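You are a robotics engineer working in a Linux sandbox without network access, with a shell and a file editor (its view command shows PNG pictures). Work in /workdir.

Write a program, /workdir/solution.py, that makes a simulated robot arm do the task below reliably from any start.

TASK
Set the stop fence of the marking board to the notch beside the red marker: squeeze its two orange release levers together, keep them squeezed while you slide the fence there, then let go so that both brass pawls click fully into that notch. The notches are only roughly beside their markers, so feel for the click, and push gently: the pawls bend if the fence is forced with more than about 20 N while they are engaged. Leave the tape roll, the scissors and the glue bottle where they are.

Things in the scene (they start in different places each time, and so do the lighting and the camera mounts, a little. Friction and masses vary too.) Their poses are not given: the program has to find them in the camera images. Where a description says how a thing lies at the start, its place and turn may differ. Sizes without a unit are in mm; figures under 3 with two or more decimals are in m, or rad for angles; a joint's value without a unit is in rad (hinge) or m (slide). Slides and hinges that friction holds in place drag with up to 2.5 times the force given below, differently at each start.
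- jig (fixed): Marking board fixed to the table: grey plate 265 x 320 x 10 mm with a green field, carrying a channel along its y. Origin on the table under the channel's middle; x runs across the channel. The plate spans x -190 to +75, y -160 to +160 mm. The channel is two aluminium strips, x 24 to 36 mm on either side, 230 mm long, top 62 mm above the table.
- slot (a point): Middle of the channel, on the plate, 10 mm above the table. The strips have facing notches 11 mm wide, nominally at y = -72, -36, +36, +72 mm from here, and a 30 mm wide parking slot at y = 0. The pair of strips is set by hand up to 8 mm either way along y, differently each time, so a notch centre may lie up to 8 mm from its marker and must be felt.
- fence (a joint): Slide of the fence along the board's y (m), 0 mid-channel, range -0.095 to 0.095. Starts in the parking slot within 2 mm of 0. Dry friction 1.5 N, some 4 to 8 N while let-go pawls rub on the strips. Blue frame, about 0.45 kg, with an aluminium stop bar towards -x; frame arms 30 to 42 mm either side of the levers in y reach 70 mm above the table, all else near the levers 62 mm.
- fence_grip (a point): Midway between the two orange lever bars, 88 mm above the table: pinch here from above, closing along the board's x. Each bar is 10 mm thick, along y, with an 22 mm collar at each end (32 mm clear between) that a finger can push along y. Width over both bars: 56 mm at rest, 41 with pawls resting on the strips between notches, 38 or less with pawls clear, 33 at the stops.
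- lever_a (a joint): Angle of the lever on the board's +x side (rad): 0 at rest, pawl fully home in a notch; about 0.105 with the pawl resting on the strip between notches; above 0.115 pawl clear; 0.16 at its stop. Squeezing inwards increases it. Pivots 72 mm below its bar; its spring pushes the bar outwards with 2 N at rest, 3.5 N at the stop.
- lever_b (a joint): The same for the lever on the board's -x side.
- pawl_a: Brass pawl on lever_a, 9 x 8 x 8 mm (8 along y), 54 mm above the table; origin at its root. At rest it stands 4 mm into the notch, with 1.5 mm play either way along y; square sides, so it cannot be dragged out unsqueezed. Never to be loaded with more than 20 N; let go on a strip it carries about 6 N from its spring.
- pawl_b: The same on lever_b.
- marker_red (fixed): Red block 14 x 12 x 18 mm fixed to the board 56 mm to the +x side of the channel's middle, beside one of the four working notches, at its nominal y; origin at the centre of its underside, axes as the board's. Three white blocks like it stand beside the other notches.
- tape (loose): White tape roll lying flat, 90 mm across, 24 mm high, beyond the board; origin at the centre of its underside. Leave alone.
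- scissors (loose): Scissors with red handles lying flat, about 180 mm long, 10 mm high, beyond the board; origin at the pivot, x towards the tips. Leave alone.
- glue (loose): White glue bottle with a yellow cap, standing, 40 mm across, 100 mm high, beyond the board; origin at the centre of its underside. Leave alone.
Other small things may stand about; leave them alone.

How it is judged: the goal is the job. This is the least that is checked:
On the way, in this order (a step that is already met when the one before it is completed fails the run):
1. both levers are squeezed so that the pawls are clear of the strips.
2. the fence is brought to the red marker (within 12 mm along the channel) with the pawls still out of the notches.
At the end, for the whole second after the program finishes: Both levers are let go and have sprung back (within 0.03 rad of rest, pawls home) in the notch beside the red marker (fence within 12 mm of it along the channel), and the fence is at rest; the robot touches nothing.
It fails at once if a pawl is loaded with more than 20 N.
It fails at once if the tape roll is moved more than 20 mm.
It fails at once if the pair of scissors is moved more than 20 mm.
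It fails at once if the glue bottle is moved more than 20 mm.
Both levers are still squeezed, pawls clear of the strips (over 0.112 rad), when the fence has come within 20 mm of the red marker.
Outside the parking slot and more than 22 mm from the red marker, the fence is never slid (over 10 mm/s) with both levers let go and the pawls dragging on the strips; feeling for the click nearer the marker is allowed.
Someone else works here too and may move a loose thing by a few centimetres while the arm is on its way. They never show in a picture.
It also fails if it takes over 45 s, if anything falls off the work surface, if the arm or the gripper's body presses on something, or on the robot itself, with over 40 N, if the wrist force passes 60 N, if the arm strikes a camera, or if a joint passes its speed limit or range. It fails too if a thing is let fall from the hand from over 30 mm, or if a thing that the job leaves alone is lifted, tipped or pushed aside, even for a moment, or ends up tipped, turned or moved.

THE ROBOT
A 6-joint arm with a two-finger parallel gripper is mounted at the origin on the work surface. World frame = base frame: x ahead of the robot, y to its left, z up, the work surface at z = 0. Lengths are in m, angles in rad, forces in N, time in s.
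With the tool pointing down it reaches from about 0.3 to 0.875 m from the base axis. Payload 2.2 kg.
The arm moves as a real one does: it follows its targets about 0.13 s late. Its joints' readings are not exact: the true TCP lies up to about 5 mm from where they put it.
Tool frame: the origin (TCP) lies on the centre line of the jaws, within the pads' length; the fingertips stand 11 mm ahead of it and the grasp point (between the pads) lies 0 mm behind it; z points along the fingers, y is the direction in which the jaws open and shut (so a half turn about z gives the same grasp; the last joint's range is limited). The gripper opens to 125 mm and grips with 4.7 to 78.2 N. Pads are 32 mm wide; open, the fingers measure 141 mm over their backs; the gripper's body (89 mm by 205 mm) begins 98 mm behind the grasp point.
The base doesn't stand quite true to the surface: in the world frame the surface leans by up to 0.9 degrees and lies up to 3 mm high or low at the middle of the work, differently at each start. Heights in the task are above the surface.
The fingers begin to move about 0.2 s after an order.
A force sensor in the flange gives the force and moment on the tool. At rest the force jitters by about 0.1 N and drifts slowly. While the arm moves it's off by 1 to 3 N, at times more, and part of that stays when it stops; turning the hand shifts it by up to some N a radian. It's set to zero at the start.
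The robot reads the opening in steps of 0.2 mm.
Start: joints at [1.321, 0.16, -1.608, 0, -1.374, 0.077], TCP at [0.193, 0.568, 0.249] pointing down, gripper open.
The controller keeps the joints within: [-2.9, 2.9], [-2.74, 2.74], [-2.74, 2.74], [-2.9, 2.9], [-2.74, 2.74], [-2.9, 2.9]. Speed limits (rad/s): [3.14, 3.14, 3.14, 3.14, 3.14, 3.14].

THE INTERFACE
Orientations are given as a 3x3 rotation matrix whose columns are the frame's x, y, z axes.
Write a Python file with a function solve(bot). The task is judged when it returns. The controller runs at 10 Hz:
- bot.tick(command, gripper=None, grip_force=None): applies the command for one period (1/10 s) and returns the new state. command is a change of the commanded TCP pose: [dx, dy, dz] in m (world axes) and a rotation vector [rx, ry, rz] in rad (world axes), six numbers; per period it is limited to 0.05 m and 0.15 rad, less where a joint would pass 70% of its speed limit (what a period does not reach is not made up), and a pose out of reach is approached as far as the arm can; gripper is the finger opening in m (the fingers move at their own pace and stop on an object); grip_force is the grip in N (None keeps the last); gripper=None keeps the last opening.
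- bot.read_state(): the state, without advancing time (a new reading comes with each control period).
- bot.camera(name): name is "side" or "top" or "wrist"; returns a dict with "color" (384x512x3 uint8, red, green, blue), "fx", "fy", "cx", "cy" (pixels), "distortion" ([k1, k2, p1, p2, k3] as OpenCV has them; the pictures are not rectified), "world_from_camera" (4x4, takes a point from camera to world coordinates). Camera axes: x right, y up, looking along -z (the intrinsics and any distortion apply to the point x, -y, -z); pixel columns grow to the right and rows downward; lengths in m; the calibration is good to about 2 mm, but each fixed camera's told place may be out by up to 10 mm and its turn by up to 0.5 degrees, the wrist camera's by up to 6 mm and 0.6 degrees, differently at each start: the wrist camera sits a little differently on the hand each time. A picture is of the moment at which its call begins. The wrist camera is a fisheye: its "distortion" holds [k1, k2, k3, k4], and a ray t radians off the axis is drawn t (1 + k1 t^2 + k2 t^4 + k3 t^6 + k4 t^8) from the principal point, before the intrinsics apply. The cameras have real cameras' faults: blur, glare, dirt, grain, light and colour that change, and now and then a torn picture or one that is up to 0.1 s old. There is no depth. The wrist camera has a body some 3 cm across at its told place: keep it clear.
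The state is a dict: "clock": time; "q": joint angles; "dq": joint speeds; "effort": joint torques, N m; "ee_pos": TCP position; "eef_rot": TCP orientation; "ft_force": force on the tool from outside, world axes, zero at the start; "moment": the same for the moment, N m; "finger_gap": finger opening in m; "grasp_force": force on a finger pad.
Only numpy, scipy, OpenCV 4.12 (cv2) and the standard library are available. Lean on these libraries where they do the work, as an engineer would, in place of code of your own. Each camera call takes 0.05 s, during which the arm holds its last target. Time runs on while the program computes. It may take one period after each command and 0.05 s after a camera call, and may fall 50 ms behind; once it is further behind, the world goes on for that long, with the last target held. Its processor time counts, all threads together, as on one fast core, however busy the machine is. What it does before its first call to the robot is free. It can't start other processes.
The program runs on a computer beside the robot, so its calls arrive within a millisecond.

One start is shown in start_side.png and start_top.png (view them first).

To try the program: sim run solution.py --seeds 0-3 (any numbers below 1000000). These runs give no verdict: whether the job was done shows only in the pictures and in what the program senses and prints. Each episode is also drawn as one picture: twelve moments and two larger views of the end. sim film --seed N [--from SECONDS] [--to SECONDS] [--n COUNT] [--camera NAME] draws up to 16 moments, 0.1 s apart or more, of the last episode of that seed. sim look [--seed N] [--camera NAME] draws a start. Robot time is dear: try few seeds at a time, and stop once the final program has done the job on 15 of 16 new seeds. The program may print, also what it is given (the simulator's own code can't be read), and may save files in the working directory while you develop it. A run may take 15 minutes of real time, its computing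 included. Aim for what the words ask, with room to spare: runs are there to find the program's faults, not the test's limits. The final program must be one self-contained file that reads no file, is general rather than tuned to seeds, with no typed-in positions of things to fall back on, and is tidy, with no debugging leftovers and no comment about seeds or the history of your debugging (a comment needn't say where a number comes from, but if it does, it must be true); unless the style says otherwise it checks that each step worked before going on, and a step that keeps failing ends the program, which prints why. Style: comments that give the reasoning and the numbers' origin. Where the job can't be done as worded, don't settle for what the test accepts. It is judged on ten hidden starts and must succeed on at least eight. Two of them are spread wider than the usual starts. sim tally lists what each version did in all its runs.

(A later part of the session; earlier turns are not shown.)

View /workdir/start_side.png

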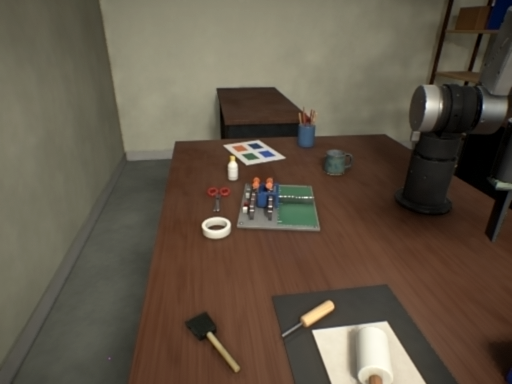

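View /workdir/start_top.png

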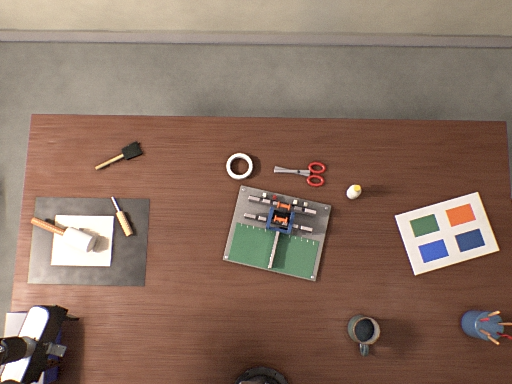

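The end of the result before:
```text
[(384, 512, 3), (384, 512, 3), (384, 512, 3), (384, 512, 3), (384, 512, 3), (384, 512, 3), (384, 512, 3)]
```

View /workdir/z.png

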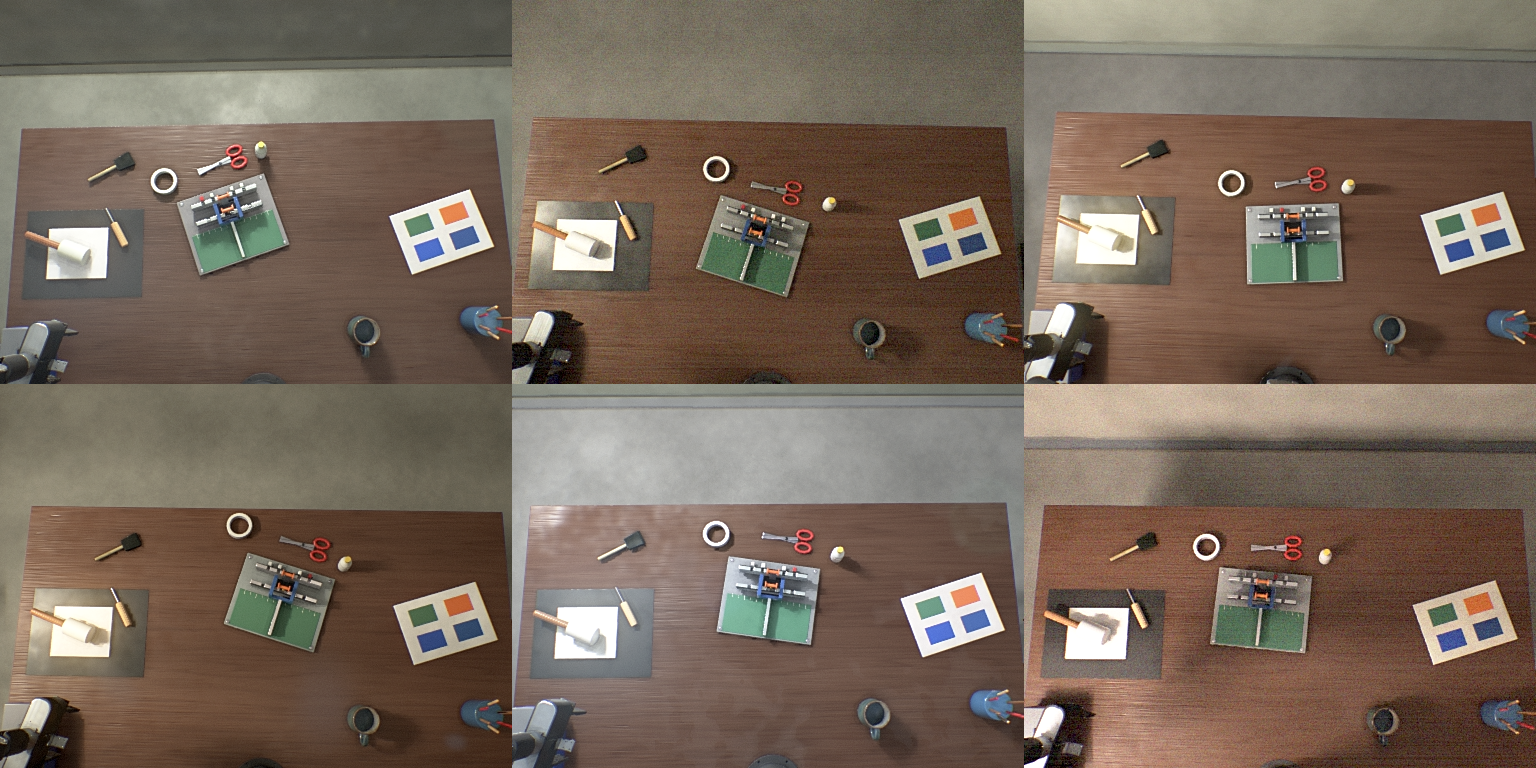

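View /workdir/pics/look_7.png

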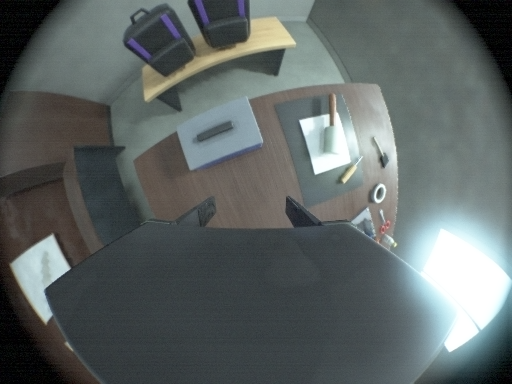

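```bash
cd /workdir; mkdir -p data; cat > probe.py <<'E'
import numpy as np, cv2, pickle, time, os
from scipy.spatial.transform import Rotation as Rot
def back(c,px,z):
    K=np.array([[c['fx'],0,c['cx']],[0,c['fy'],c['cy']],[0,0,1]])
    n=cv2.undistortPoints(np.array(px,float).reshape(-1,1,2),K,np.array(c['distortion'])).reshape(-1,2)
    T=np.array(c['world_from_camera']);d=np.c_[n[:,0],-n[:,1],-np.ones(len(n))]@T[:3,:3].T
    return T[:3,3]+d*((z-T[2,3])/d[:,2])[:,None]
def solve(bot):
    log=[]
    def shot(n,tag):
        c=bot.camera(n);log.append((tag,n,c,bot.read_state()));return c
    c=shot('top','start');shot('side','start');w=shot('wrist','start')
    s=bot.read_state();print(s)
    for l in log: print({k:v for k,v in l[2].items() if k!='color'})
    P=np.array(s['ee_pos']);R=np.array(s['eef_rot'])
    T=np.eye(4);T[:3,:3]=R;T[:3,3]=P;print(np.linalg.inv(T)@np.array(w['world_from_camera']))
    h=cv2.cvtColor(cv2.GaussianBlur(c['color'],(3,3),0),cv2.COLOR_RGB2HSV)
    g=cv2.morphologyEx(cv2.inRange(h,(45,60,40),(90,255,255)),cv2.MORPH_CLOSE,np.ones((9,9),np.uint8))
    k=max(cv2.findContours(g,0,1)[0],key=cv2.contourArea)
    (cx,cy),(a,b),t=cv2.minAreaRect(back(c,k,0.01)[:,:2].astype(np.float32));print(cx,cy,a,b,t)
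    t=np.radians(t if a<b else t+90);t=(t+np.pi/2)%np.pi-np.pi/2
    X=np.array([np.cos(t),np.sin(t),0]);Z=np.array([0,0,1.]);Y=np.cross(Z,X)
    O=np.array([cx,cy,0])+0.122*X
    def go(p,r,n):
        nonlocal P,R
        dp=p-P;dr=Rot.from_matrix(r@R.T).as_rotvec()
        u=np.diff((1-np.cos(np.linspace(0,np.pi,n+1)))/2)
        for f in u: bot.tick(np.r_[dp*f,dr*f],gripper=0.08)
        for _ in range(4): s=bot.tick(np.zeros(6))
        P,R=p,r;print(s['clock'],np.round(s['ee_pos']-p,4),np.round(s['q'],2),np.round(s['ft_force'],2))
    sg=np.sign(R[:,1]@X)
    def ori(sg): return np.c_[np.cross(sg*X,-Z),sg*X,-Z]
    go(O+.25*Z,ori(sg),28);shot('wrist','a25')
    go(O+.18*Z,ori(sg),7);shot('wrist','a18')
    go(O+.13*Z,ori(sg),7);shot('wrist','a13');shot('side','a13')
    go(O+.13*Z-.05*Y,ori(sg),7);shot('wrist','a13b')
    go(O+.13*Z-.10*Y,ori(sg),7);shot('wrist','a13c')
    pickle.dump((log,O,t),open(f'data/p{int(abs(cx)*1e5)}.pk','wb'))
E
sim run probe.py --seeds 1; ls data pics
```

```text
seed 1: ran (9.35 s)
  peaks (forces smoothed over 0.04 s; joint_speed as a share of its limit): {'wrist_N': 1.41, 'joint_speed': 0.32}
  printed:
    {'clock': 0.15, 'q': array([ 1.32089069,  0.16625438, -1.61774541,  0.00247823, -1.37334513,
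            0.07668832]), 'dq': array([ 1.37015568e-03, -3.64500130e-03,  4.44397124e-03,  4.32210718e-04,
           -6.60854441e-04,  4.25449319e-05]), 'effort': array([-4.69044825e-01, -3.94684187e+01,  2.99252248e+01, -1.83201159e+00,
           -1.48965401e-01, -3.58300339e-02]), 'ee_pos': array([0.19024555, 0.56331655, 0.24040225]), 'eef_rot': array([[ 0.32124777,  0.94697455, -0.00625   ],
           [ 0.94686183, -0.32130629, -0.0146607 ],
           [-0.01589147, -0.00120817, -0.99987299]]), 'ft_force': array([-0.11127245,  0.41386647,  0.11145284]), 'moment': array([ 0.00017821, -0.0040252 , -0.00054548]), 'grasp_force': 0.0, 'finger_gap': 0.12513}
    {'fx': 486.72, 'fy': 486.72, 'cx': 260.4066666666667, 'cy': 207.5, 'distortion': array([-0.0055,  0.    ,  0.    ,  0.    ,  0.    ]), 'world_from_camera': array([[-0.01978084,  0.98350507, -0.17979573,  0.33431705],
           [-0.99977712, -0.02078488, -0.003702  ,  0.00770446],
           [-0.00737797,  0.17968243,  0.983697  ,  1.65145377],
           [ 0.        ,  0.        ,  0.        ,  1.        ]])}
    {'fx': 340.928, 'fy': 340.928, 'cx': 255.5, 'cy': 191.5, 'distortion': array([-0.05,  0.06,  0.  ,  0.  ,  0.  ]), 'world_from_camera': array([[-0.98671458, -0.07889394,  0.14202141,  0.78999348],
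           [ 0.1623366 , -0.44426269,  0.88106611,  1.01975972],
           [-0.00641597,  0.89241605,  0.45116785,  0.59837012],
           [ 0.        ,  0.        ,  0.        ,  1.        ]])}
    {'fx': 122.0, 'fy': 121.75999999999999, 'cx': 256.3, 'cy': 189.62, 'distortion': array([ 0.1013, -0.0175,  0.    ,  0.    ]), 'world_from_camera': array([[ 0.94668644,  0.3136544 ,  0.07352343,  0.2194164 ],
           [-0.32215466,  0.92245848,  0.21280681,  0.62710806],
           [-0.00107452, -0.22514723,  0.97432416,  0.43298951],
           [ 0.        ,  0.        ,  0.        ,  1.        ]])}
    [[-8.97963094e-04  9.77779421e-01  2.09634438e-01  6.67123198e-02]
     [ 9.99999590e-01  9.03040229e-04  7.14986191e-05  6.89476424e-03]
     [-1.19398452e-04  2.09634416e-01 -9.77779831e-01 -1.93680353e-01]
     [ 0.00000000e+00  0.00000000e+00  0.00000000e+00  1.00000000e+00]]
    0.5264458656311035 0.09390271455049515 0.12843342125415802 0.2832103967666626 17.859519958496094
    3.35 [0.002  0.0055 0.0092] [ 0.27  0.3  -1.42  0.02 -1.42 -1.62] [ 2.04  3.02 -0.44]
    4.5 [0.0027 0.005  0.0096] [ 0.27  0.34 -1.51  0.02 -1.29 -1.62] [ 2.11  3.12 -0.23]
    5.65 [0.0027 0.005  0.0095] [ 0.27  0.38 -1.55  0.02 -1.21 -1.62] [ 2.03  3.02 -0.29]
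    6.85 [0.0023 0.0052 0.0091] [ 0.19  0.39 -1.53  0.02 -1.21 -1.7 ] [ 2.63  3.97 -0.53]
    8.0 [0.0023 0.0053 0.0091] [ 0.12  0.42 -1.5   0.02 -1.22 -1.77] [2.69 3.42 0.04]
seed 1 drawn, picture: /workdir/pics/film_1_1.png
1 run
data:
p52644.pk

pics:
film_1_1.png
look_1.png
look_2.png
look_3.png
look_4.png
look_5.png
look_6.png
look_7.png
```

```bash
cd /workdir; python3 -c "
import cv2,numpy as np,pickle
log,O,t=pickle.load(open('data/p52644.pk','rb'))
a=[cv2.resize(l[2]['color'][110:250,166:346,::-1],None,fx=3.5,fy=3.5,interpolation=cv2.INTER_CUBIC) for l in log[3:]]
cv2.imwrite('z.png',np.vstack([np.hstack(a[:3]),np.hstack(a[3:6])]))"
```

View /workdir/z.png

View /workdir/pics/film_1_1.png

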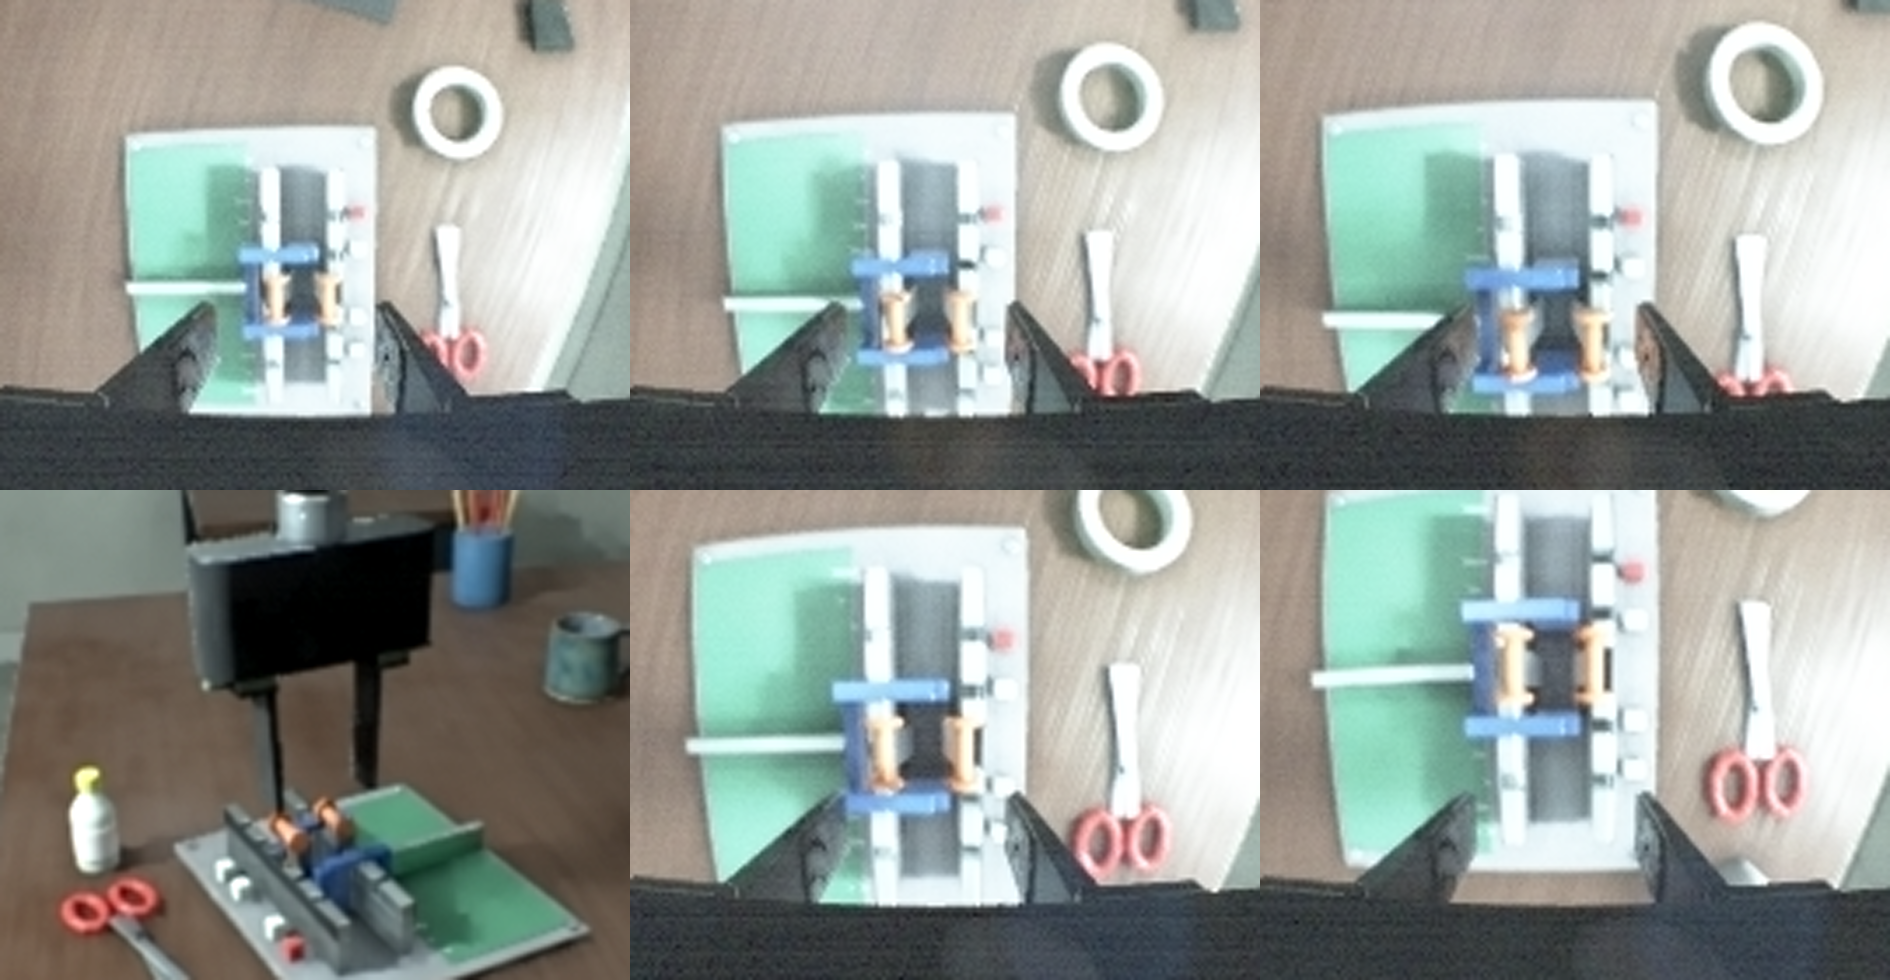

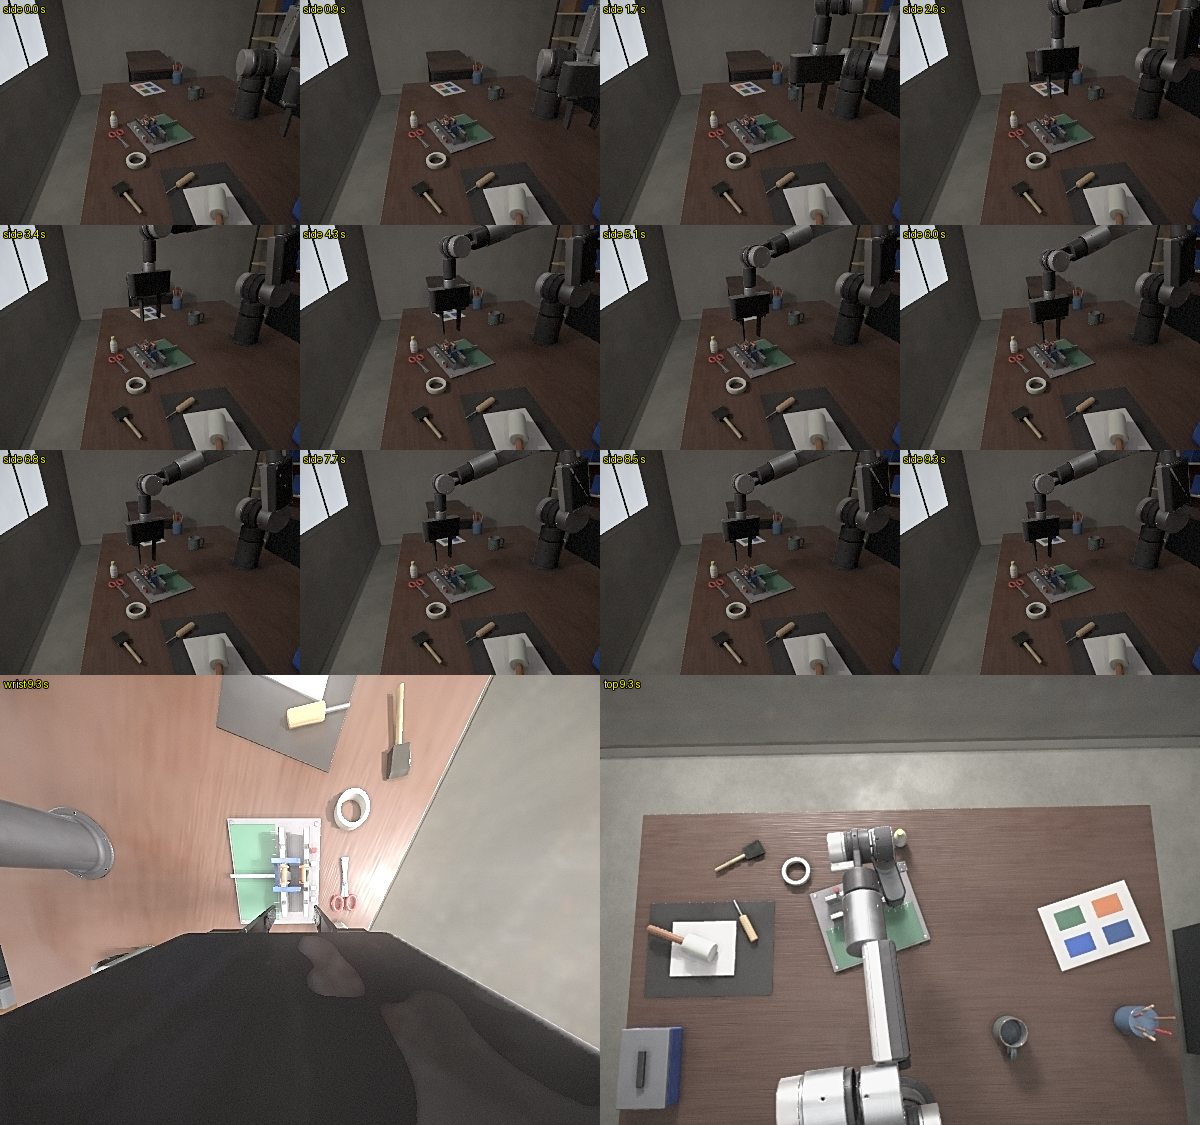

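```bash
cd /workdir; cat > vis.py <<'E'
import cv2
import numpy as np
from scipy.spatial.transform import Rotation

# Geometry from the task description (m; heights above the table).
PLATE_Z = 0.010
BAR_Z = 0.088
BAR_X = 0.023                   # 56 mm over both bars, each 10 mm thick
MARKER_X = 0.056
MARKER_TOP_Z = 0.028
NOTCH_YS = (-0.072, -0.036, 0.036, 0.072)

# The green field, measured in the top camera's pictures: its size, and how
# far its middle lies to the -x side of the channel.
FIELD_SIZE = (0.128, 0.283)
FIELD_TO_CHANNEL = 0.122

UP = np.array([0.0, 0.0, 1.0])


class StepFailed(Exception):
    """A step did not work; the message says why."""


class Frame:
    """A level frame on the table: origin (x, y) and turn about the vertical."""

    def __init__(self, origin, yaw):
        self.origin = np.array([origin[0], origin[1], 0.0])
        self.yaw = yaw
        self.axes = Rotation.from_euler("z", yaw).as_matrix()

    def to_world(self, points):
        return np.asarray(points) @ self.axes.T + self.origin

    def to_local(self, points):
        return (np.asarray(points) - self.origin) @ self.axes


# ---------------------------------------------------------------- seeing

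class Picture:
    """One camera picture with its calibration."""

    def __init__(self, bot, name):
        shot = bot.camera(name)
        self.color = shot["color"]
        self.fisheye = name == "wrist"
        self.pose = np.asarray(shot["world_from_camera"], float)
        self.distortion = np.asarray(shot["distortion"], float)
        self.matrix = np.array([[shot["fx"], 0, shot["cx"]],
                                [0, shot["fy"], shot["cy"]], [0, 0, 1.0]])

    def plan(self, frame, z, xs, ys, step):
        """Redraw the picture as a true-scale plan of the level plane at height z.

        Pixel (row, col) shows frame point (xs[0] + col*step, ys[0] + row*step).
        """
        corner = frame.to_world([xs[0], ys[0], z]) - self.pose[:3, 3]
        ray_from_pixel = (np.diag([1.0, -1.0, -1.0]) @ self.pose[:3, :3].T
                          @ np.c_[frame.axes[:, :2] * step, corner])
        size = tuple(int(round((hi - lo) / step)) + 1 for lo, hi in (xs, ys))
        lens = cv2.fisheye if self.fisheye else cv2
        maps = lens.initUndistortRectifyMap(
            self.matrix, self.distortion, np.linalg.inv(ray_from_pixel),
            np.eye(3), size, cv2.CV_32FC1)
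        return cv2.remap(self.color, *maps, cv2.INTER_CUBIC).astype(np.float32)


def tint(plan, colour):
    """How strongly each pixel leans to a colour, as a share of its brightness."""
    r, g, b = cv2.split(plan)
    if colour == "green":
        excess = g - np.maximum(r, b)
    elif colour == "blue":
        excess = b - r
    elif colour == "orange":
        excess = r - b
    else:
        # Red has as little green as blue; orange has more green, and loses by it.
        excess = r - g - np.abs(g - b)
    # The added constant keeps the grain of dark pixels from counting as colour.
    return np.maximum(excess, 0) / (np.maximum(np.maximum(r, g), b) + 40)


def edge_skew(picture, frame, step):
    """Angle by which the board is turned against `frame` (up to 4 degrees).

    The plate, field and strips have long edges along the board's y, and level
    edges keep their direction in a plan whatever their height. Summed along
    the right direction, they give the sharpest profile.
    """
    plan = picture.plan(frame, PLATE_Z, (-0.21, 0.095), (-0.15, 0.15), step)
    edges = cv2.Sobel(cv2.GaussianBlur(plan, (0, 0), 1.2), cv2.CV_32F, 1, 0)
    rows, cols = edges.shape[:2]
    angles = np.radians(np.arange(-4, 4.1, 0.5))
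    sharpness = []
    for slope in np.tan(angles):
        shear = np.array([[1, -slope, slope * rows / 2 + 0.25], [0, 1, 0]])
        sheared = cv2.warpAffine(edges, shear, (cols, rows),
                                 flags=cv2.INTER_LINEAR | cv2.WARP_INVERSE_MAP)
        sharpness.append(np.square(sheared.mean(axis=0)).sum())
    best = int(np.argmax(sharpness))
    if best in (0, len(angles) - 1):
        raise StepFailed("the board's edges do not line up with its green field")
    a, b, _ = np.polyfit(angles[best - 1:best + 2], sharpness[best - 1:best + 2], 2)
    return -b / (2 * a)


def find_board(picture):
    """Rough board frame from the top camera, by the green field and blue fence."""
    step, xs, ys = 0.003, (0.15, 0.99), (-0.6, 0.6)     # the table within reach
    plan = picture.plan(Frame((0, 0), 0), PLATE_Z, xs, ys, step)
    green = (tint(cv2.GaussianBlur(plan, (0, 0), 1), "green") > 0.07).astype(np.uint8)
    green = cv2.morphologyEx(green, cv2.MORPH_OPEN, np.ones((5, 5), np.uint8))
    # The stop bar cuts the field in two; closing joins the halves.
    green = cv2.morphologyEx(green, cv2.MORPH_CLOSE, np.ones((11, 11), np.uint8))
    candidates = []
    for outline in cv2.findContours(green, cv2.RETR_EXTERNAL, cv2.CHAIN_APPROX_SIMPLE)[0]:
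        middle, size, degrees = cv2.minAreaRect(outline)
        if np.abs(np.sort(size) * step - FIELD_SIZE).max() > 0.025:
            continue
        middle = np.array(middle) * step + (xs[0], ys[0])
        across = np.radians(degrees if size[0] < size[1] else degrees + 90)
        # The channel runs along that long side of the field where the fence is.
        for yaw in (across, across - np.pi):
            frame = Frame(Frame(middle, yaw).to_world([FIELD_TO_CHANNEL, 0, 0]), yaw)
            fence = picture.plan(frame, 0.070, (-0.05, 0.05), (-0.05, 0.05), step)
            candidates.append(((tint(fence, "blue") > 0.2).mean(), frame))
    blue_share, frame = max(candidates, key=lambda c: c[0], default=(0, None))
    if blue_share < 0.05:
        raise StepFailed("the top camera shows no green field with a blue fence beside it")
    return Frame(frame.origin, frame.yaw + edge_skew(picture, frame, 0.002))


def find_levers(picture, frame):
    """World position of the point midway between the two resting lever bars."""
    step, reach = 0.001, 0.030
    x, y = np.abs(np.meshgrid(np.arange(-42, 43), np.arange(-30, 31))) * step
    off_bar = np.abs(x - BAR_X)
    bars = (off_bar < 0.0055) & (y < 0.0165)
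    collars = (off_bar < 0.0115) & (y > 0.0165) & (y < 0.0215)
    template = cv2.GaussianBlur((bars | collars).astype(np.float32), (0, 0), 2)
    half_x, half_y = x.max() + reach, y.max() + reach
    plan = picture.plan(frame, BAR_Z, (-half_x, half_x), (-half_y, half_y), step)
    match = cv2.matchTemplate(tint(plan, "orange"), template, cv2.TM_CCOEFF_NORMED)
    if match.max() < 0.5:
        raise StepFailed("the orange levers are not to be seen")
    # The centre of the peak's cap places it to a fraction of a pixel.
    cap = cv2.moments(np.maximum(match - 0.93 * match.max(), 0))
    offset = np.array([cap["m10"], cap["m01"]]) / cap["m00"] * step - reach
    return frame.to_world([*offset, BAR_Z])


def marker_redness(picture, frame):
    """Redness of the reddest block-sized patch near each of the four markers."""
    scores = []
    for y in NOTCH_YS:
        plan = picture.plan(frame, MARKER_TOP_Z, (MARKER_X - 0.012, MARKER_X + 0.012),
                            (y - 0.014, y + 0.014), 0.001)
        scores.append(tint(cv2.blur(plan, (9, 9)), "red")[4:-4, 4:-4].max())
    return np.array(scores)
E
cat > t.py <<'E'
from vis import *
import pickle,time
class B:
    def __init__(s,c):s.c=c
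    def camera(s,n):return s.c
log,O,t=pickle.load(open('data/p52644.pk','rb'))
t0=time.process_time();f=find_board(Picture(B(log[0][2]),'top'));print(f.origin,np.degrees(f.yaw),time.process_time()-t0)
ims=[]
for tag,n,c,s in log:
    if n=='side' or (n=='wrist' and tag=='start'):continue
    p=Picture(B(c),n);t0=time.process_time();L=find_levers(p,f)
    print(tag,n,np.round(f.to_local(L)*1e3,1),np.degrees(edge_skew(p,f,.002)),marker_redness(p,Frame(L,f.yaw)).round(2),time.process_time()-t0)
    pl=p.plan(Frame(L,f.yaw),BAR_Z,(-.06,.06),(-.06,.06),.0004)
    ims.append(np.vstack([pl[...,::-1],np.repeat(tint(pl,'orange')[...,None]*500,3,2)]))
cv2.imwrite('z.png',np.hstack(ims))
for i in range(1,7):
    c=dict(log[0][2]);c['color']=cv2.imread(f'pics/look_{i}.png')[...,::-1].copy();p=Picture(B(c),'top');f=find_board(p);L=find_levers(p,f)
    print(i,f.origin.round(3),np.degrees(f.yaw),np.round(f.to_local(L)*1e3,1),marker_redness(p,Frame(L,f.yaw)).round(2))
E
python3 t.py
```

View /workdir/z.png

```text
[0.63924268 0.12972164 0.        ] 17.89419803229624 0.061717888
start top [-1.3 -0.1 88. ] 0.015338220593135799 [0.   0.   0.02 0.46] 0.024711638999999952
a25 wrist [ -1.3 -20.   88. ] 0.43479744306239704 [0.   0.   0.   0.09] 0.00630618500000002
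a18 wrist [ -1.  -20.4  88. ] 0.3094539685949131 [0.   0.   0.   0.08] 0.006194244999999876
a13 wrist [ -1.  -20.4  88. ] 0.5905171824126553 [0.   0.03 0.   0.14] 0.006543665000000143
a13b wrist [ -2.3 -19.8  88. ] 0.45696017169602376 [0.   0.   0.   0.15] 0.006374645000000179
a13c wrist [ -2.4 -19.3  88. ] 0.28743231609689807 [0.   0.   0.   0.17] 0.006349614999999975
1 [0.639 0.13  0.   ] 17.89419803229624 [-1.3 -0.1 88. ] [0.   0.   0.02 0.46]
2 [0.565 0.064 0.   ] -18.51944684207462 [-1.7 -1.1 88. ] [0.01 0.   0.   0.51]
3 [ 0.571 -0.013  0.   ] 0.7788006345498802 [-1.8  0.8 88. ] [0.   0.   0.46 0.  ]
4 [ 0.657 -0.07   0.   ] -18.73545734715934 [-1.6  0.1 88. ] [0.45 0.   0.02 0.  ]
5 [0.665 0.017 0.   ] -9.247850422234176 [ 0.6 -1.7 88. ] [0.43 0.   0.04 0.  ]
6 [0.634 0.089 0.   ] -6.801401787593926 [-1.6 -0.5 88. ] [0.07 0.49 0.12 0.1 ]
[ WARN:0@0.408] global loadsave.cpp:1063 imwrite_ Unsupported depth image for selected encoder is fallbacked to CV_8U.
```

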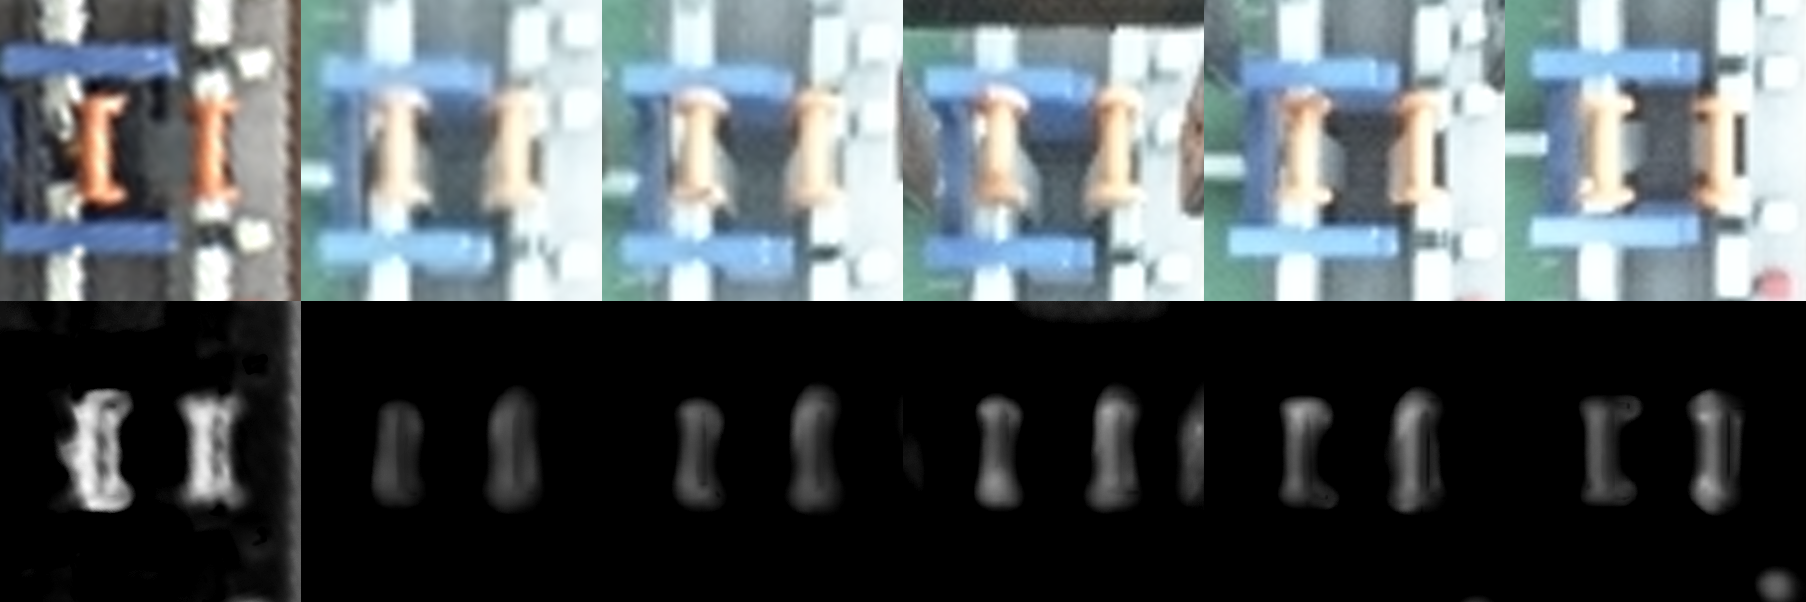

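```bash
cd /workdir; sed -i 's/step, reach = 0.001, 0.030/step, reach = 0.001, 0.040/' vis.py
cat > arm.py <<'E'


# ---------------------------------------------------------------- moving

def pointing_down(heading):
    """Tool orientation: fingers straight down, tool x at the given heading."""
    return Rotation.from_euler("xz", [np.pi, heading])


class Arm:
    """Keeps track of the commanded pose, since the robot only takes changes."""

    def __init__(self, bot):
        self.bot = bot
        self.state = bot.tick(np.zeros(6))
        self.target = np.array(self.state["ee_pos"])
        tool_x = self.state["eef_rot"][:, 0]
        self.heading = np.arctan2(tool_x[1], tool_x[0])

    def step(self, shift=(0, 0, 0), turn=(0, 0, 0), gap=None):
        self.state = self.bot.tick(np.r_[shift, turn], gripper=gap, grip_force=GRIP_FORCE)
        self.target = self.target + shift

    def wait(self, ticks, gap=None):
        for _ in range(ticks):
            self.step(gap=gap)

    def move(self, position, heading=None, speed=0.2):
        """Straight move, eased in and out; `speed` is the mean, in m/s."""
        shift = position - self.target
        turn = 0.0 if heading is None else heading - self.heading
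        ticks = int(np.ceil(max(np.linalg.norm(shift) / speed * 10, abs(turn) / 0.09, 5)))
        for share in np.diff(1 - np.cos(np.linspace(0, np.pi, ticks + 1))) / 2:
            self.step(shift * share, UP * turn * share)
        self.heading += turn

    def settle(self):
        """In free air: come to rest and trim away what is left of the pose error."""
        for _ in range(4):
            self.wait(3)
            shift = self.target - self.state["ee_pos"]
            turn = (pointing_down(self.heading)
                    * Rotation.from_matrix(self.state["eef_rot"]).inv()).as_rotvec()
            if np.linalg.norm(shift) < 0.0008 and np.linalg.norm(turn) < 0.004:
                return
            self.target = self.target - shift
            self.step(shift, turn)
        if np.linalg.norm(shift) > 0.003:
            raise StepFailed("the arm does not reach its target")
E
cat > exp.py <<'E'
GRIP_FORCE=12
import pickle
class Rec:
    def __init__(s,b): s.b=b;s.log=[];s.pics=[]
    def tick(s,c,**k):
        r=s.b.tick(c,**k);s.log.append((c,k,r));return r
    def camera(s,n):
        c=s.b.camera(n);s.pics.append((n,c));return c
    def read_state(s):return s.b.read_state()
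def solve(bot):
    bot=Rec(bot);print(bot.read_state()['ee_pos'])
    p=Picture(bot,'top');f=find_board(p);f=Frame(find_levers(p,f),f.yaw);ny=NOTCH_YS[np.argmax(marker_redness(p,f))]
    a=Arm(bot);print(a.target);Ls=[];ys=[]
    for sd in (1,1,-1):
        a.move(f.to_world([0,-sd*.04,.14 if Ls else .2]),f.yaw+sd*np.pi/2,.25);a.settle()
        p=Picture(bot,'wrist');L=find_levers(p,f)
        if not Ls:f=Frame(L,f.yaw)
        Ls.append(L);ys.append(edge_skew(p,f,.002));print(a.state['clock'],f.to_local(L)*1e3,np.degrees(ys[-1]))
    f=Frame(np.mean(Ls[1:],0),f.yaw+np.mean(ys[1:]))
    a.step(gap=.08);a.move(f.to_world([0,0,.12]),f.yaw-np.pi/2);a.settle()
    F0=a.state['ft_force'].copy();M0=a.state['moment'].copy()
    st=a.step
    def step(*x,**k):
        st(*x,**k);s=a.state
        print('%.1f'%s['clock'],(f.to_local(a.target)*1e3).round(1),(f.to_local(s['ee_pos'])*1e3).round(1),((s['ft_force']-F0)@f.axes).round(1),'%.1f %.1f'%(s['finger_gap']*1e3,s['grasp_force']))
    np.set_printoptions(suppress=True)
    a.step=step
    a.move(f.to_world([0,0,.085]),speed=.04);a.wait(3);bot.camera('wrist');bot.camera('side')
    F0=a.state['ft_force'].copy()
    for g in np.arange(.074,.029,-.003):a.step(gap=g)
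    a.wait(5);bot.camera('wrist');bot.camera('side')
    d=np.sign(ny)
    if a.state['finger_gap']<.038:
        a.move(f.to_world([0,ny-d*.009,.085]),speed=.035);a.wait(3);a.wait(8,.047)
        for i in range(45):
            a.step(f.axes[:,1]*d*.0005)
            if abs((a.state['ft_force']-F0)@f.axes[:,1])>12:break
        a.step(-f.axes[:,1]*d*.0015);a.wait(4);bot.camera('wrist')
    for g in np.arange(.048,.075,.002):a.step(gap=g)
    a.wait(4,.08);a.step=st;a.move(a.target+UP*.05);bot.camera('wrist')
    pickle.dump((bot.log,bot.pics),open('data/e.pk','wb'))
E
cat vis.py arm.py exp.py > e1.py; sim run e1.py --seeds 2
cat > sh.py <<'E'
import cv2,numpy as np,pickle
log,p=pickle.load(open('data/e.pk','rb'))
a=[cv2.resize(c['color'][140:245,186:326,::-1],None,fx=4,fy=4,interpolation=cv2.INTER_CUBIC) for n,c in p[-6:]]
cv2.imwrite('z.png',np.vstack([np.hstack(a[:3]),np.hstack(a[3:6])]))
E
python3 sh.py
```

View /workdir/z.png

```text
seed 2: ran (25.6 s)
  peaks (forces smoothed over 0.04 s; joint_speed as a share of its limit): {'wrist_N': 20.24, 'joint_speed': 0.47}
  printed:
    [0.19036129 0.56329637 0.24037042]
    [0.19038864 0.56330559 0.24038298]
    4.35 [ 0.  0. 88.] 0.023523609719438753
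    5.6 [-0.56132393 -0.33816287 88.        ] -0.08801677224689447
    9.85 [-3.44436039 10.48152052 88.        ] -0.1754672020828285
    11.3 [ -0.   -0.  118.9] [ -0.2  -0.1 119.9] [-0.3 -0.2 -0.1] 79.9 0.0
    11.4 [ -0.   -0.  115.9] [  0.1  -0.  119.3] [-0.2 -0.5  0.4] 79.9 0.0
    11.5 [ -0.   -0.  111.2] [  0.1  -0.1 116.5] [-0.3 -0.8 -0.2] 79.9 0.0
    11.6 [ -0.   -0.  105.5] [ -0.2  -0.2 111.9] [-0.6 -0.3 -0.2] 79.9 0.0
    11.7 [-0.  -0.  99.5] [ -0.4  -0.3 106.2] [-0.3 -0.3 -0.1] 79.9 0.0
    11.8 [-0.  -0.  93.8] [ -0.5  -0.4 100.2] [-0.8 -0.2  0.6] 79.9 0.0
    11.9 [-0.  -0.  89.1] [-0.6 -0.4 94.5] [-0.4 -0.6  0.4] 79.9 0.0
    12.0 [-0.  -0.  86.1] [-0.6 -0.4 89.7] [ 0.2 -0.7  0. ] 79.9 0.0
    12.1 [-0. -0. 85.] [-0.6 -0.4 86.5] [-0.3 -0.2 -1.1] 79.9 0.0
    12.2 [-0. -0. 85.] [-0.5 -0.4 85. ] [-0.3 -0.4 -0.5] 79.9 0.0
    12.3 [-0. -0. 85.] [-0.2 -0.3 84.9] [-0.1 -0.2 -0.2] 79.9 0.0
    12.4 [-0. -0. 85.] [-0.1 -0.2 84.9] [ 0.1 -0.4 -0.1] 79.9 0.0
    12.6 [-0. -0. 85.] [-0.1 -0.2 84.9] [-0.2 -0.3 -0.5] 79.9 0.0
    12.7 [-0. -0. 85.] [-0.3 -0.3 84.7] [ 0.  -0.7  0.3] 79.9 0.0
    12.8 [-0. -0. 85.] [-0.5 -0.3 84.5] [-0.2  0.2 -0.3] 74.9 0.0
    12.9 [-0. -0. 85.] [-0.5 -0.3 84.5] [-0.3 -0.  -0.1] 71.4 0.0
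    13.0 [-0. -0. 85.] [-0.5 -0.3 84.5] [-0.  -0.2 -0.3] 68.5 0.0
    13.1 [-0. -0. 85.] [-0.4 -0.2 84.5] [-0.1  0.1  0. ] 65.4 0.1
    13.2 [-0. -0. 85.] [-0.  -0.1 84.6] [ 0.   0.2 -0.2] 62.5 0.2
    13.3 [-0. -0. 85.] [ 0.   0.1 84.6] [-0.6  0.9  0.3] 59.4 1.3
    13.4 [-0. -0. 85.] [-0.1  0.2 84.7] [-0.6  0.3  1.2] 56.5 2.6
    13.5 [-0. -0. 85.] [ 0.   0.2 84.9] [-1.   0.3  3.2] 53.5 3.3
    13.6 [-0. -0. 85.] [ 0.1  0.2 85.1] [-1.6  0.1  5.2] 50.4 4.5
    13.7 [-0. -0. 85.] [ 0.3  0.2 85.3] [-1.1  0.2  6.5] 47.5 5.7
    13.8 [-0. -0. 85.] [ 0.4  0.2 85.5] [-1.1  0.2  8.2] 44.4 6.2
    13.9 [-0. -0. 85.] [ 0.6  0.2 85.7] [-0.7  0.3  9.7] 41.5 6.5
    14.0 [-0. -0. 85.] [ 0.8  0.2 85.8] [-1.  -0.3 10.2] 38.6 6.7
    14.1 [-0. -0. 85.] [ 1.   0.2 85.9] [-0.4 -0.  11.2] 35.5 7.5
    14.2 [-0. -0. 85.] [-0.2  0.2 85.9] [-4.5  0.4 14.9] 32.6 10.6
    14.3 [-0. -0. 85.] [-0.3  0.2 85.9] [-4.3  1.1 15. ] 32.2 11.6
    14.4 [-0. -0. 85.] [-0.3  0.2 85.9] [-4.5  0.9 14.7] 32.2 11.8
    14.5 [-0. -0. 85.] [-0.3  0.2 85.9] [-4.6  0.7 14.7] 32.2 11.8
    14.7 [-0.   0.4 85. ] [-0.3  0.2 85.9] [-4.5  1.1 14.8] 32.2 11.8
    14.8 [-0.   1.7 85. ] [-0.3  0.2 85.9] [-4.6  1.  14.6] 32.2 11.8
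    14.9 [-0.   3.8 85. ] [-0.3  0.3 86. ] [-4.  -0.5 13.5] 32.2 11.8
    15.0 [-0.   6.6 85. ] [-0.3  0.6 85.9] [-3.9 -4.  13.9] 32.2 12.0
    15.1 [-0.  10.2 85. ] [-0.4  3.  86. ] [-5.6 -3.5 14.4] 32.2 12.1
    15.2 [ 0.  14.3 85. ] [-0.4  6.2 86. ] [-4.4 -3.6 14.2] 32.2 12.1
    15.3 [ 0.  18.8 85. ] [-0.4 10.2 86. ] [-4.8 -3.9 15.1] 32.2 12.1
    15.4 [ 0.  23.8 85. ] [-0.5 14.6 86.1] [-4.4 -4.5 16.2] 32.2 12.1
    15.5 [-0.  28.9 85. ] [-0.5 19.4 86.1] [-5.7 -3.9 15.6] 32.2 12.2
    15.6 [ 0.  34.1 85. ] [-0.6 24.4 86.2] [-5.6 -4.7 16.5] 32.2 12.2
    15.7 [ 0.  39.2 85. ] [-0.6 29.6 86.2] [-5.1 -4.4 17.3] 32.2 12.2
    15.8 [ 0.  44.2 85. ] [-0.7 34.7 86.3] [-5.8 -3.4 17.7] 32.2 12.3
    15.9 [ 0.  48.7 85. ] [-0.8 39.7 86.3] [-5.7 -3.2 17.7] 32.2 12.3
    16.0 [ 0.  52.8 85. ] [-0.8 44.4 86.4] [-6.1 -5.1 17.8] 32.2 12.3
    16.1 [ 0.  56.4 85. ] [-0.9 48.6 86.4] [-6.8 -3.6 18.3] 32.2 12.4
    16.2 [ 0.  59.2 85. ] [-0.9 52.3 86.4] [-5.9 -4.3 18.2] 32.2 12.4
    16.3 [ 0.  61.3 85. ] [-0.9 55.3 86.5] [-6.  -3.6 18.8] 32.2 12.5
    16.4 [ 0.  62.6 85. ] [-1.  57.6 86.5] [-6.  -4.  18.3] 32.2 12.5
    16.5 [ 0. 63. 85.] [-1.  59.1 86.5] [-5.8 -3.9 18.7] 32.2 12.5
    16.6 [ 0. 63. 85.] [-1.  59.8 86.5] [-6.8 -3.9 19. ] 32.2 12.5
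    16.7 [ 0. 63. 85.] [-1.  60.  86.5] [-6.7 -3.7 19. ] 32.2 12.5
    16.8 [ 0. 63. 85.] [-1.  60.  86.5] [-6.7 -4.1 18.9] 32.2 12.5
    16.9 [ 0. 63. 85.] [-1.  60.  86.5] [-6.6 -4.1 18.8] 32.2 12.5
    17.0 [ 0. 63. 85.] [-1.  60.  86.5] [-6.6 -4.3 18.7] 32.2 12.5
    17.1 [ 0. 63. 85.] [-0.3 60.2 84.5] [ 2.4 -1.5  0.3] 43.8 1.3
    17.2 [ 0. 63. 85.] [ 0.3 60.3 84. ] [ 1.2 -2.8 -1.1] 46.6 1.4
    17.3 [ 0. 63. 85.] [ 0.4 60.4 84. ] [ 2.  -3.8 -0.4] 46.9 1.8
    17.4 [ 0. 63. 85.] [ 0.3 60.5 84. ] [ 2.6 -4.9 -0.5] 46.9 2.4
    17.5 [ 0. 63. 85.] [ 0.3 60.5 84. ] [ 3.3 -5.2 -0.6] 46.9 2.5
    17.6 [ 0. 63. 85.] [ 0.3 60.5 84. ] [ 3.2 -5.3 -0.4] 46.9 2.5
    17.7 [ 0.  63.5 85. ] [ 0.3 60.5 84. ] [ 3.2 -5.4 -0.8] 46.9 2.5
    17.8 [ 0. 64. 85.] [ 0.3 60.6 83.9] [ 3.4 -6.3  0.8] 46.9 3.0
    17.9 [ 0.  64.5 85. ] [ 0.3 60.7 83.9] [ 2.9 -7.3  1.2] 46.9 3.4
    18.0 [ 0. 65. 85.] [ 0.3 60.8 83.9] [ 3.2 -8.1  1.7] 46.9 3.9
    18.1 [ 0.  65.5 85. ] [ 0.3 61.2 83.9] [ 2.8 -7.8  2.1] 46.9 3.9
    18.2 [ 0. 66. 85.] [ 0.3 61.7 83.9] [ 2.8 -8.   2.7] 46.9 3.9
    18.3 [ 0.  66.5 85. ] [ 0.3 62.2 83.9] [ 2.6 -7.5  3. ] 46.9 3.9
    18.4 [ 0. 67. 85.] [ 0.3 62.8 83.9] [ 2.5 -7.6  2.7] 46.9 3.9
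    18.5 [ 0.  67.5 85. ] [ 0.3 63.3 83.9] [ 2.  -7.2  2.6] 46.9 3.8
    18.6 [ 0. 68. 85.] [ 0.3 63.9 83.9] [ 2.2 -7.6  2.2] 46.9 3.8
    18.7 [ 0.  68.5 85. ] [ 0.3 64.4 83.9] [ 2.4 -8.3  3.1] 46.9 3.8
    18.8 [ 0. 69. 85.] [ 0.3 64.9 83.9] [ 2.3 -7.5  2.9] 46.9 3.8
    18.9 [ 0.  69.5 85. ] [ 0.3 65.4 83.9] [ 2.2 -7.6  2.6] 46.9 3.8
    19.0 [ 0. 70. 85.] [ 0.3 65.9 83.9] [ 2.  -7.6  2.5] 46.9 3.8
    19.1 [ 0.  70.5 85. ] [ 0.3 66.4 83.9] [ 1.8 -7.8  2.7] 46.9 3.8
    19.2 [ 0. 71. 85.] [ 0.3 66.9 83.9] [ 1.8 -7.8  2.8] 46.9 3.8
    19.3 [ 0.  71.5 85. ] [ 0.3 67.4 83.9] [ 2.3 -7.6  3. ] 46.9 3.8
    19.4 [ 0. 72. 85.] [ 0.2 67.9 83.9] [ 2.3 -7.9  3. ] 46.9 3.8
    19.5 [ 0.  72.5 85. ] [ 0.2 68.4 83.9] [ 2.5 -7.7  2.6] 46.9 3.8
    19.6 [ 0. 73. 85.] [ 0.2 68.9 83.9] [ 1.7 -7.9  3. ] 46.9 3.7
    19.7 [ 0.  73.5 85. ] [ 0.2 69.4 83.9] [ 1.8 -8.1  2.9] 46.9 3.7
    19.8 [ 0. 74. 85.] [ 0.2 69.9 83.9] [ 1.8 -7.8  3.3] 46.9 3.7
    19.9 [ 0.  74.5 85. ] [ 0.1 70.5 83.9] [ 1.6 -7.5  2.7] 46.9 3.7
    20.0 [ 0. 75. 85.] [ 0.1 71.  83.9] [ 1.9 -7.5  2.6] 46.9 3.6
    20.1 [ 0.  75.5 85. ] [ 0.1 71.5 83.9] [ 1.5 -7.5  2.6] 46.9 3.5
    20.2 [ 0. 76. 85.] [ 0.  72.1 83.9] [ 1.1 -7.   2.8] 46.9 3.4
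    20.3 [ 0.  76.5 85. ] [-0.1 72.7 83.8] [ 0.9 -7.   2.9] 46.9 3.2
    20.4 [ 0. 77. 85.] [-1.5 73.9 83.3] [-0.  -3.8  2.9] 46.9 3.5
    20.5 [ 0.  77.5 85. ] [-1.6 75.  83.3] [-0.2 -4.1  0.1] 47.1 3.8
    20.6 [ 0. 78. 85.] [-1.6 75.9 83.3] [-0.4 -3.6 -1.2] 47.1 3.8
    20.7 [ 0.  78.5 85. ] [-1.6 76.2 83.3] [-0.5 -5.2 -2.1] 47.1 4.4
    20.8 [ 0. 79. 85.] [-1.6 76.3 83.4] [-0.6 -7.4 -1.6] 47.1 4.9
    20.9 [ 0.  79.5 85. ] [-1.6 76.3 83.3] [-0.6 -9.  -1.2] 47.1 5.4
    21.0 [ 0. 80. 85.] [-1.6 76.3 83.3] [-0.4 -9.3 -1. ] 47.1 5.8
    21.1 [ 0.  80.5 85. ] [-1.6 76.3 83.3] [-0.2 -9.6 -1. ] 47.1 6.1
    21.2 [ 0. 81. 85.] [-1.6 76.4 83.4] [ -0.6 -11.1  -0.8] 47.1 6.5
    21.3 [ 0.  81.5 85. ] [-1.6 76.4 83.4] [ -0.8 -11.5  -0.5] 47.1 6.8
    21.4 [ 0. 82. 85.] [-1.6 76.4 83.4] [ -0.3 -12.6  -0.2] 47.1 7.1
    21.5 [ 0.  80.5 85. ] [-1.6 76.4 83.4] [ -0.2 -12.7   0. ] 47.1 7.2
    21.6 [ 0.  80.5 85. ] [-1.6 76.4 83.4] [ -0.5 -12.9   0.2] 47.1 7.2
    21.7 [ 0.  80.5 85. ] [-1.6 76.4 83.4] [ -0.2 -12.9   0.3] 47.1 7.2
    21.8 [ 0.  80.5 85. ] [-1.6 76.4 83.4] [ -0.3 -13.    0.1] 47.1 7.2
    21.9 [ 0.  80.5 85. ] [-1.6 76.4 83.4] [ -0.3 -12.9  -0. ] 47.1 7.1
    22.1 [ 0.  80.5 85. ] [-1.6 76.4 83.3] [  0.1 -13.    0. ] 47.1 7.1
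    22.1 [ 0.  80.5 85. ] [-1.6 76.4 83.4] [ -0.2 -12.9   0.1] 47.1 7.1
    22.2 [ 0.  80.5 85. ] [-1.6 76.4 83.3] [  0.5 -12.8  -0.7] 47.9 7.1
    22.4 [ 0.  80.5 85. ] [-1.6 76.4 83.1] [  0.7 -12.4  -2.1] 49.9 7.1
    22.4 [ 0.  80.5 85. ] [-1.7 76.4 82.9] [  1.1 -12.3  -3.7] 51.8 7.1
    22.6 [ 0.  80.5 85. ] [-1.7 76.3 82.7] [  1.7 -12.6  -6.1] 53.7 7.1
    22.6 [ 0.  80.5 85. ] [-1.8 76.3 82.5] [  1.7 -12.5  -7.7] 55.7 7.0
    22.8 [ 0.  80.5 85. ] [-1.9 76.3 82.3] [  2.1 -12.   -9.4] 57.8 7.0
    22.9 [ 0.  80.5 85. ] [-1.5 76.4 82.6] [  2.3 -11.7  -9. ] 59.6 5.5
    22.9 [ 0.  80.5 85. ] [-0.5 76.6 82.7] [  4.3 -11.5  -9.4] 61.7 5.7
    23.1 [ 0.  80.5 85. ] [ 0.4 76.6 82.8] [  5.1 -12.2 -10. ] 63.6 5.7
    23.1 [ 0.  80.5 85. ] [ 1.2 76.6 83. ] [  6.7 -12.7  -9.7] 65.6 5.7
    23.2 [ 0.  80.5 85. ] [ 1.3 76.9 83.5] [  5.5 -11.7  -7.6] 67.7 5.1
    23.4 [ 0.  80.5 85. ] [ 1.5 77.  83.6] [  4.7 -10.4  -4.5] 69.6 4.2
    23.4 [ 0.  80.5 85. ] [ 1.9 77.1 83.8] [  5.5 -10.7  -3.6] 71.6 4.1
    23.6 [ 0.  80.5 85. ] [ 2.6 77.2 83.9] [  7.7 -10.9  -4.2] 73.7 4.5
    23.6 [ 0.  80.5 85. ] [-1.2 83.5 83.9] [-2.   5.1 -0.8] 79.2 0.0
    23.8 [ 0.  80.5 85. ] [-0.4 81.5 83.6] [ 0.8 -1.6 -0.4] 79.9 0.0
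seed 2 drawn, picture: /workdir/pics/film_2_2.png
1 run
```

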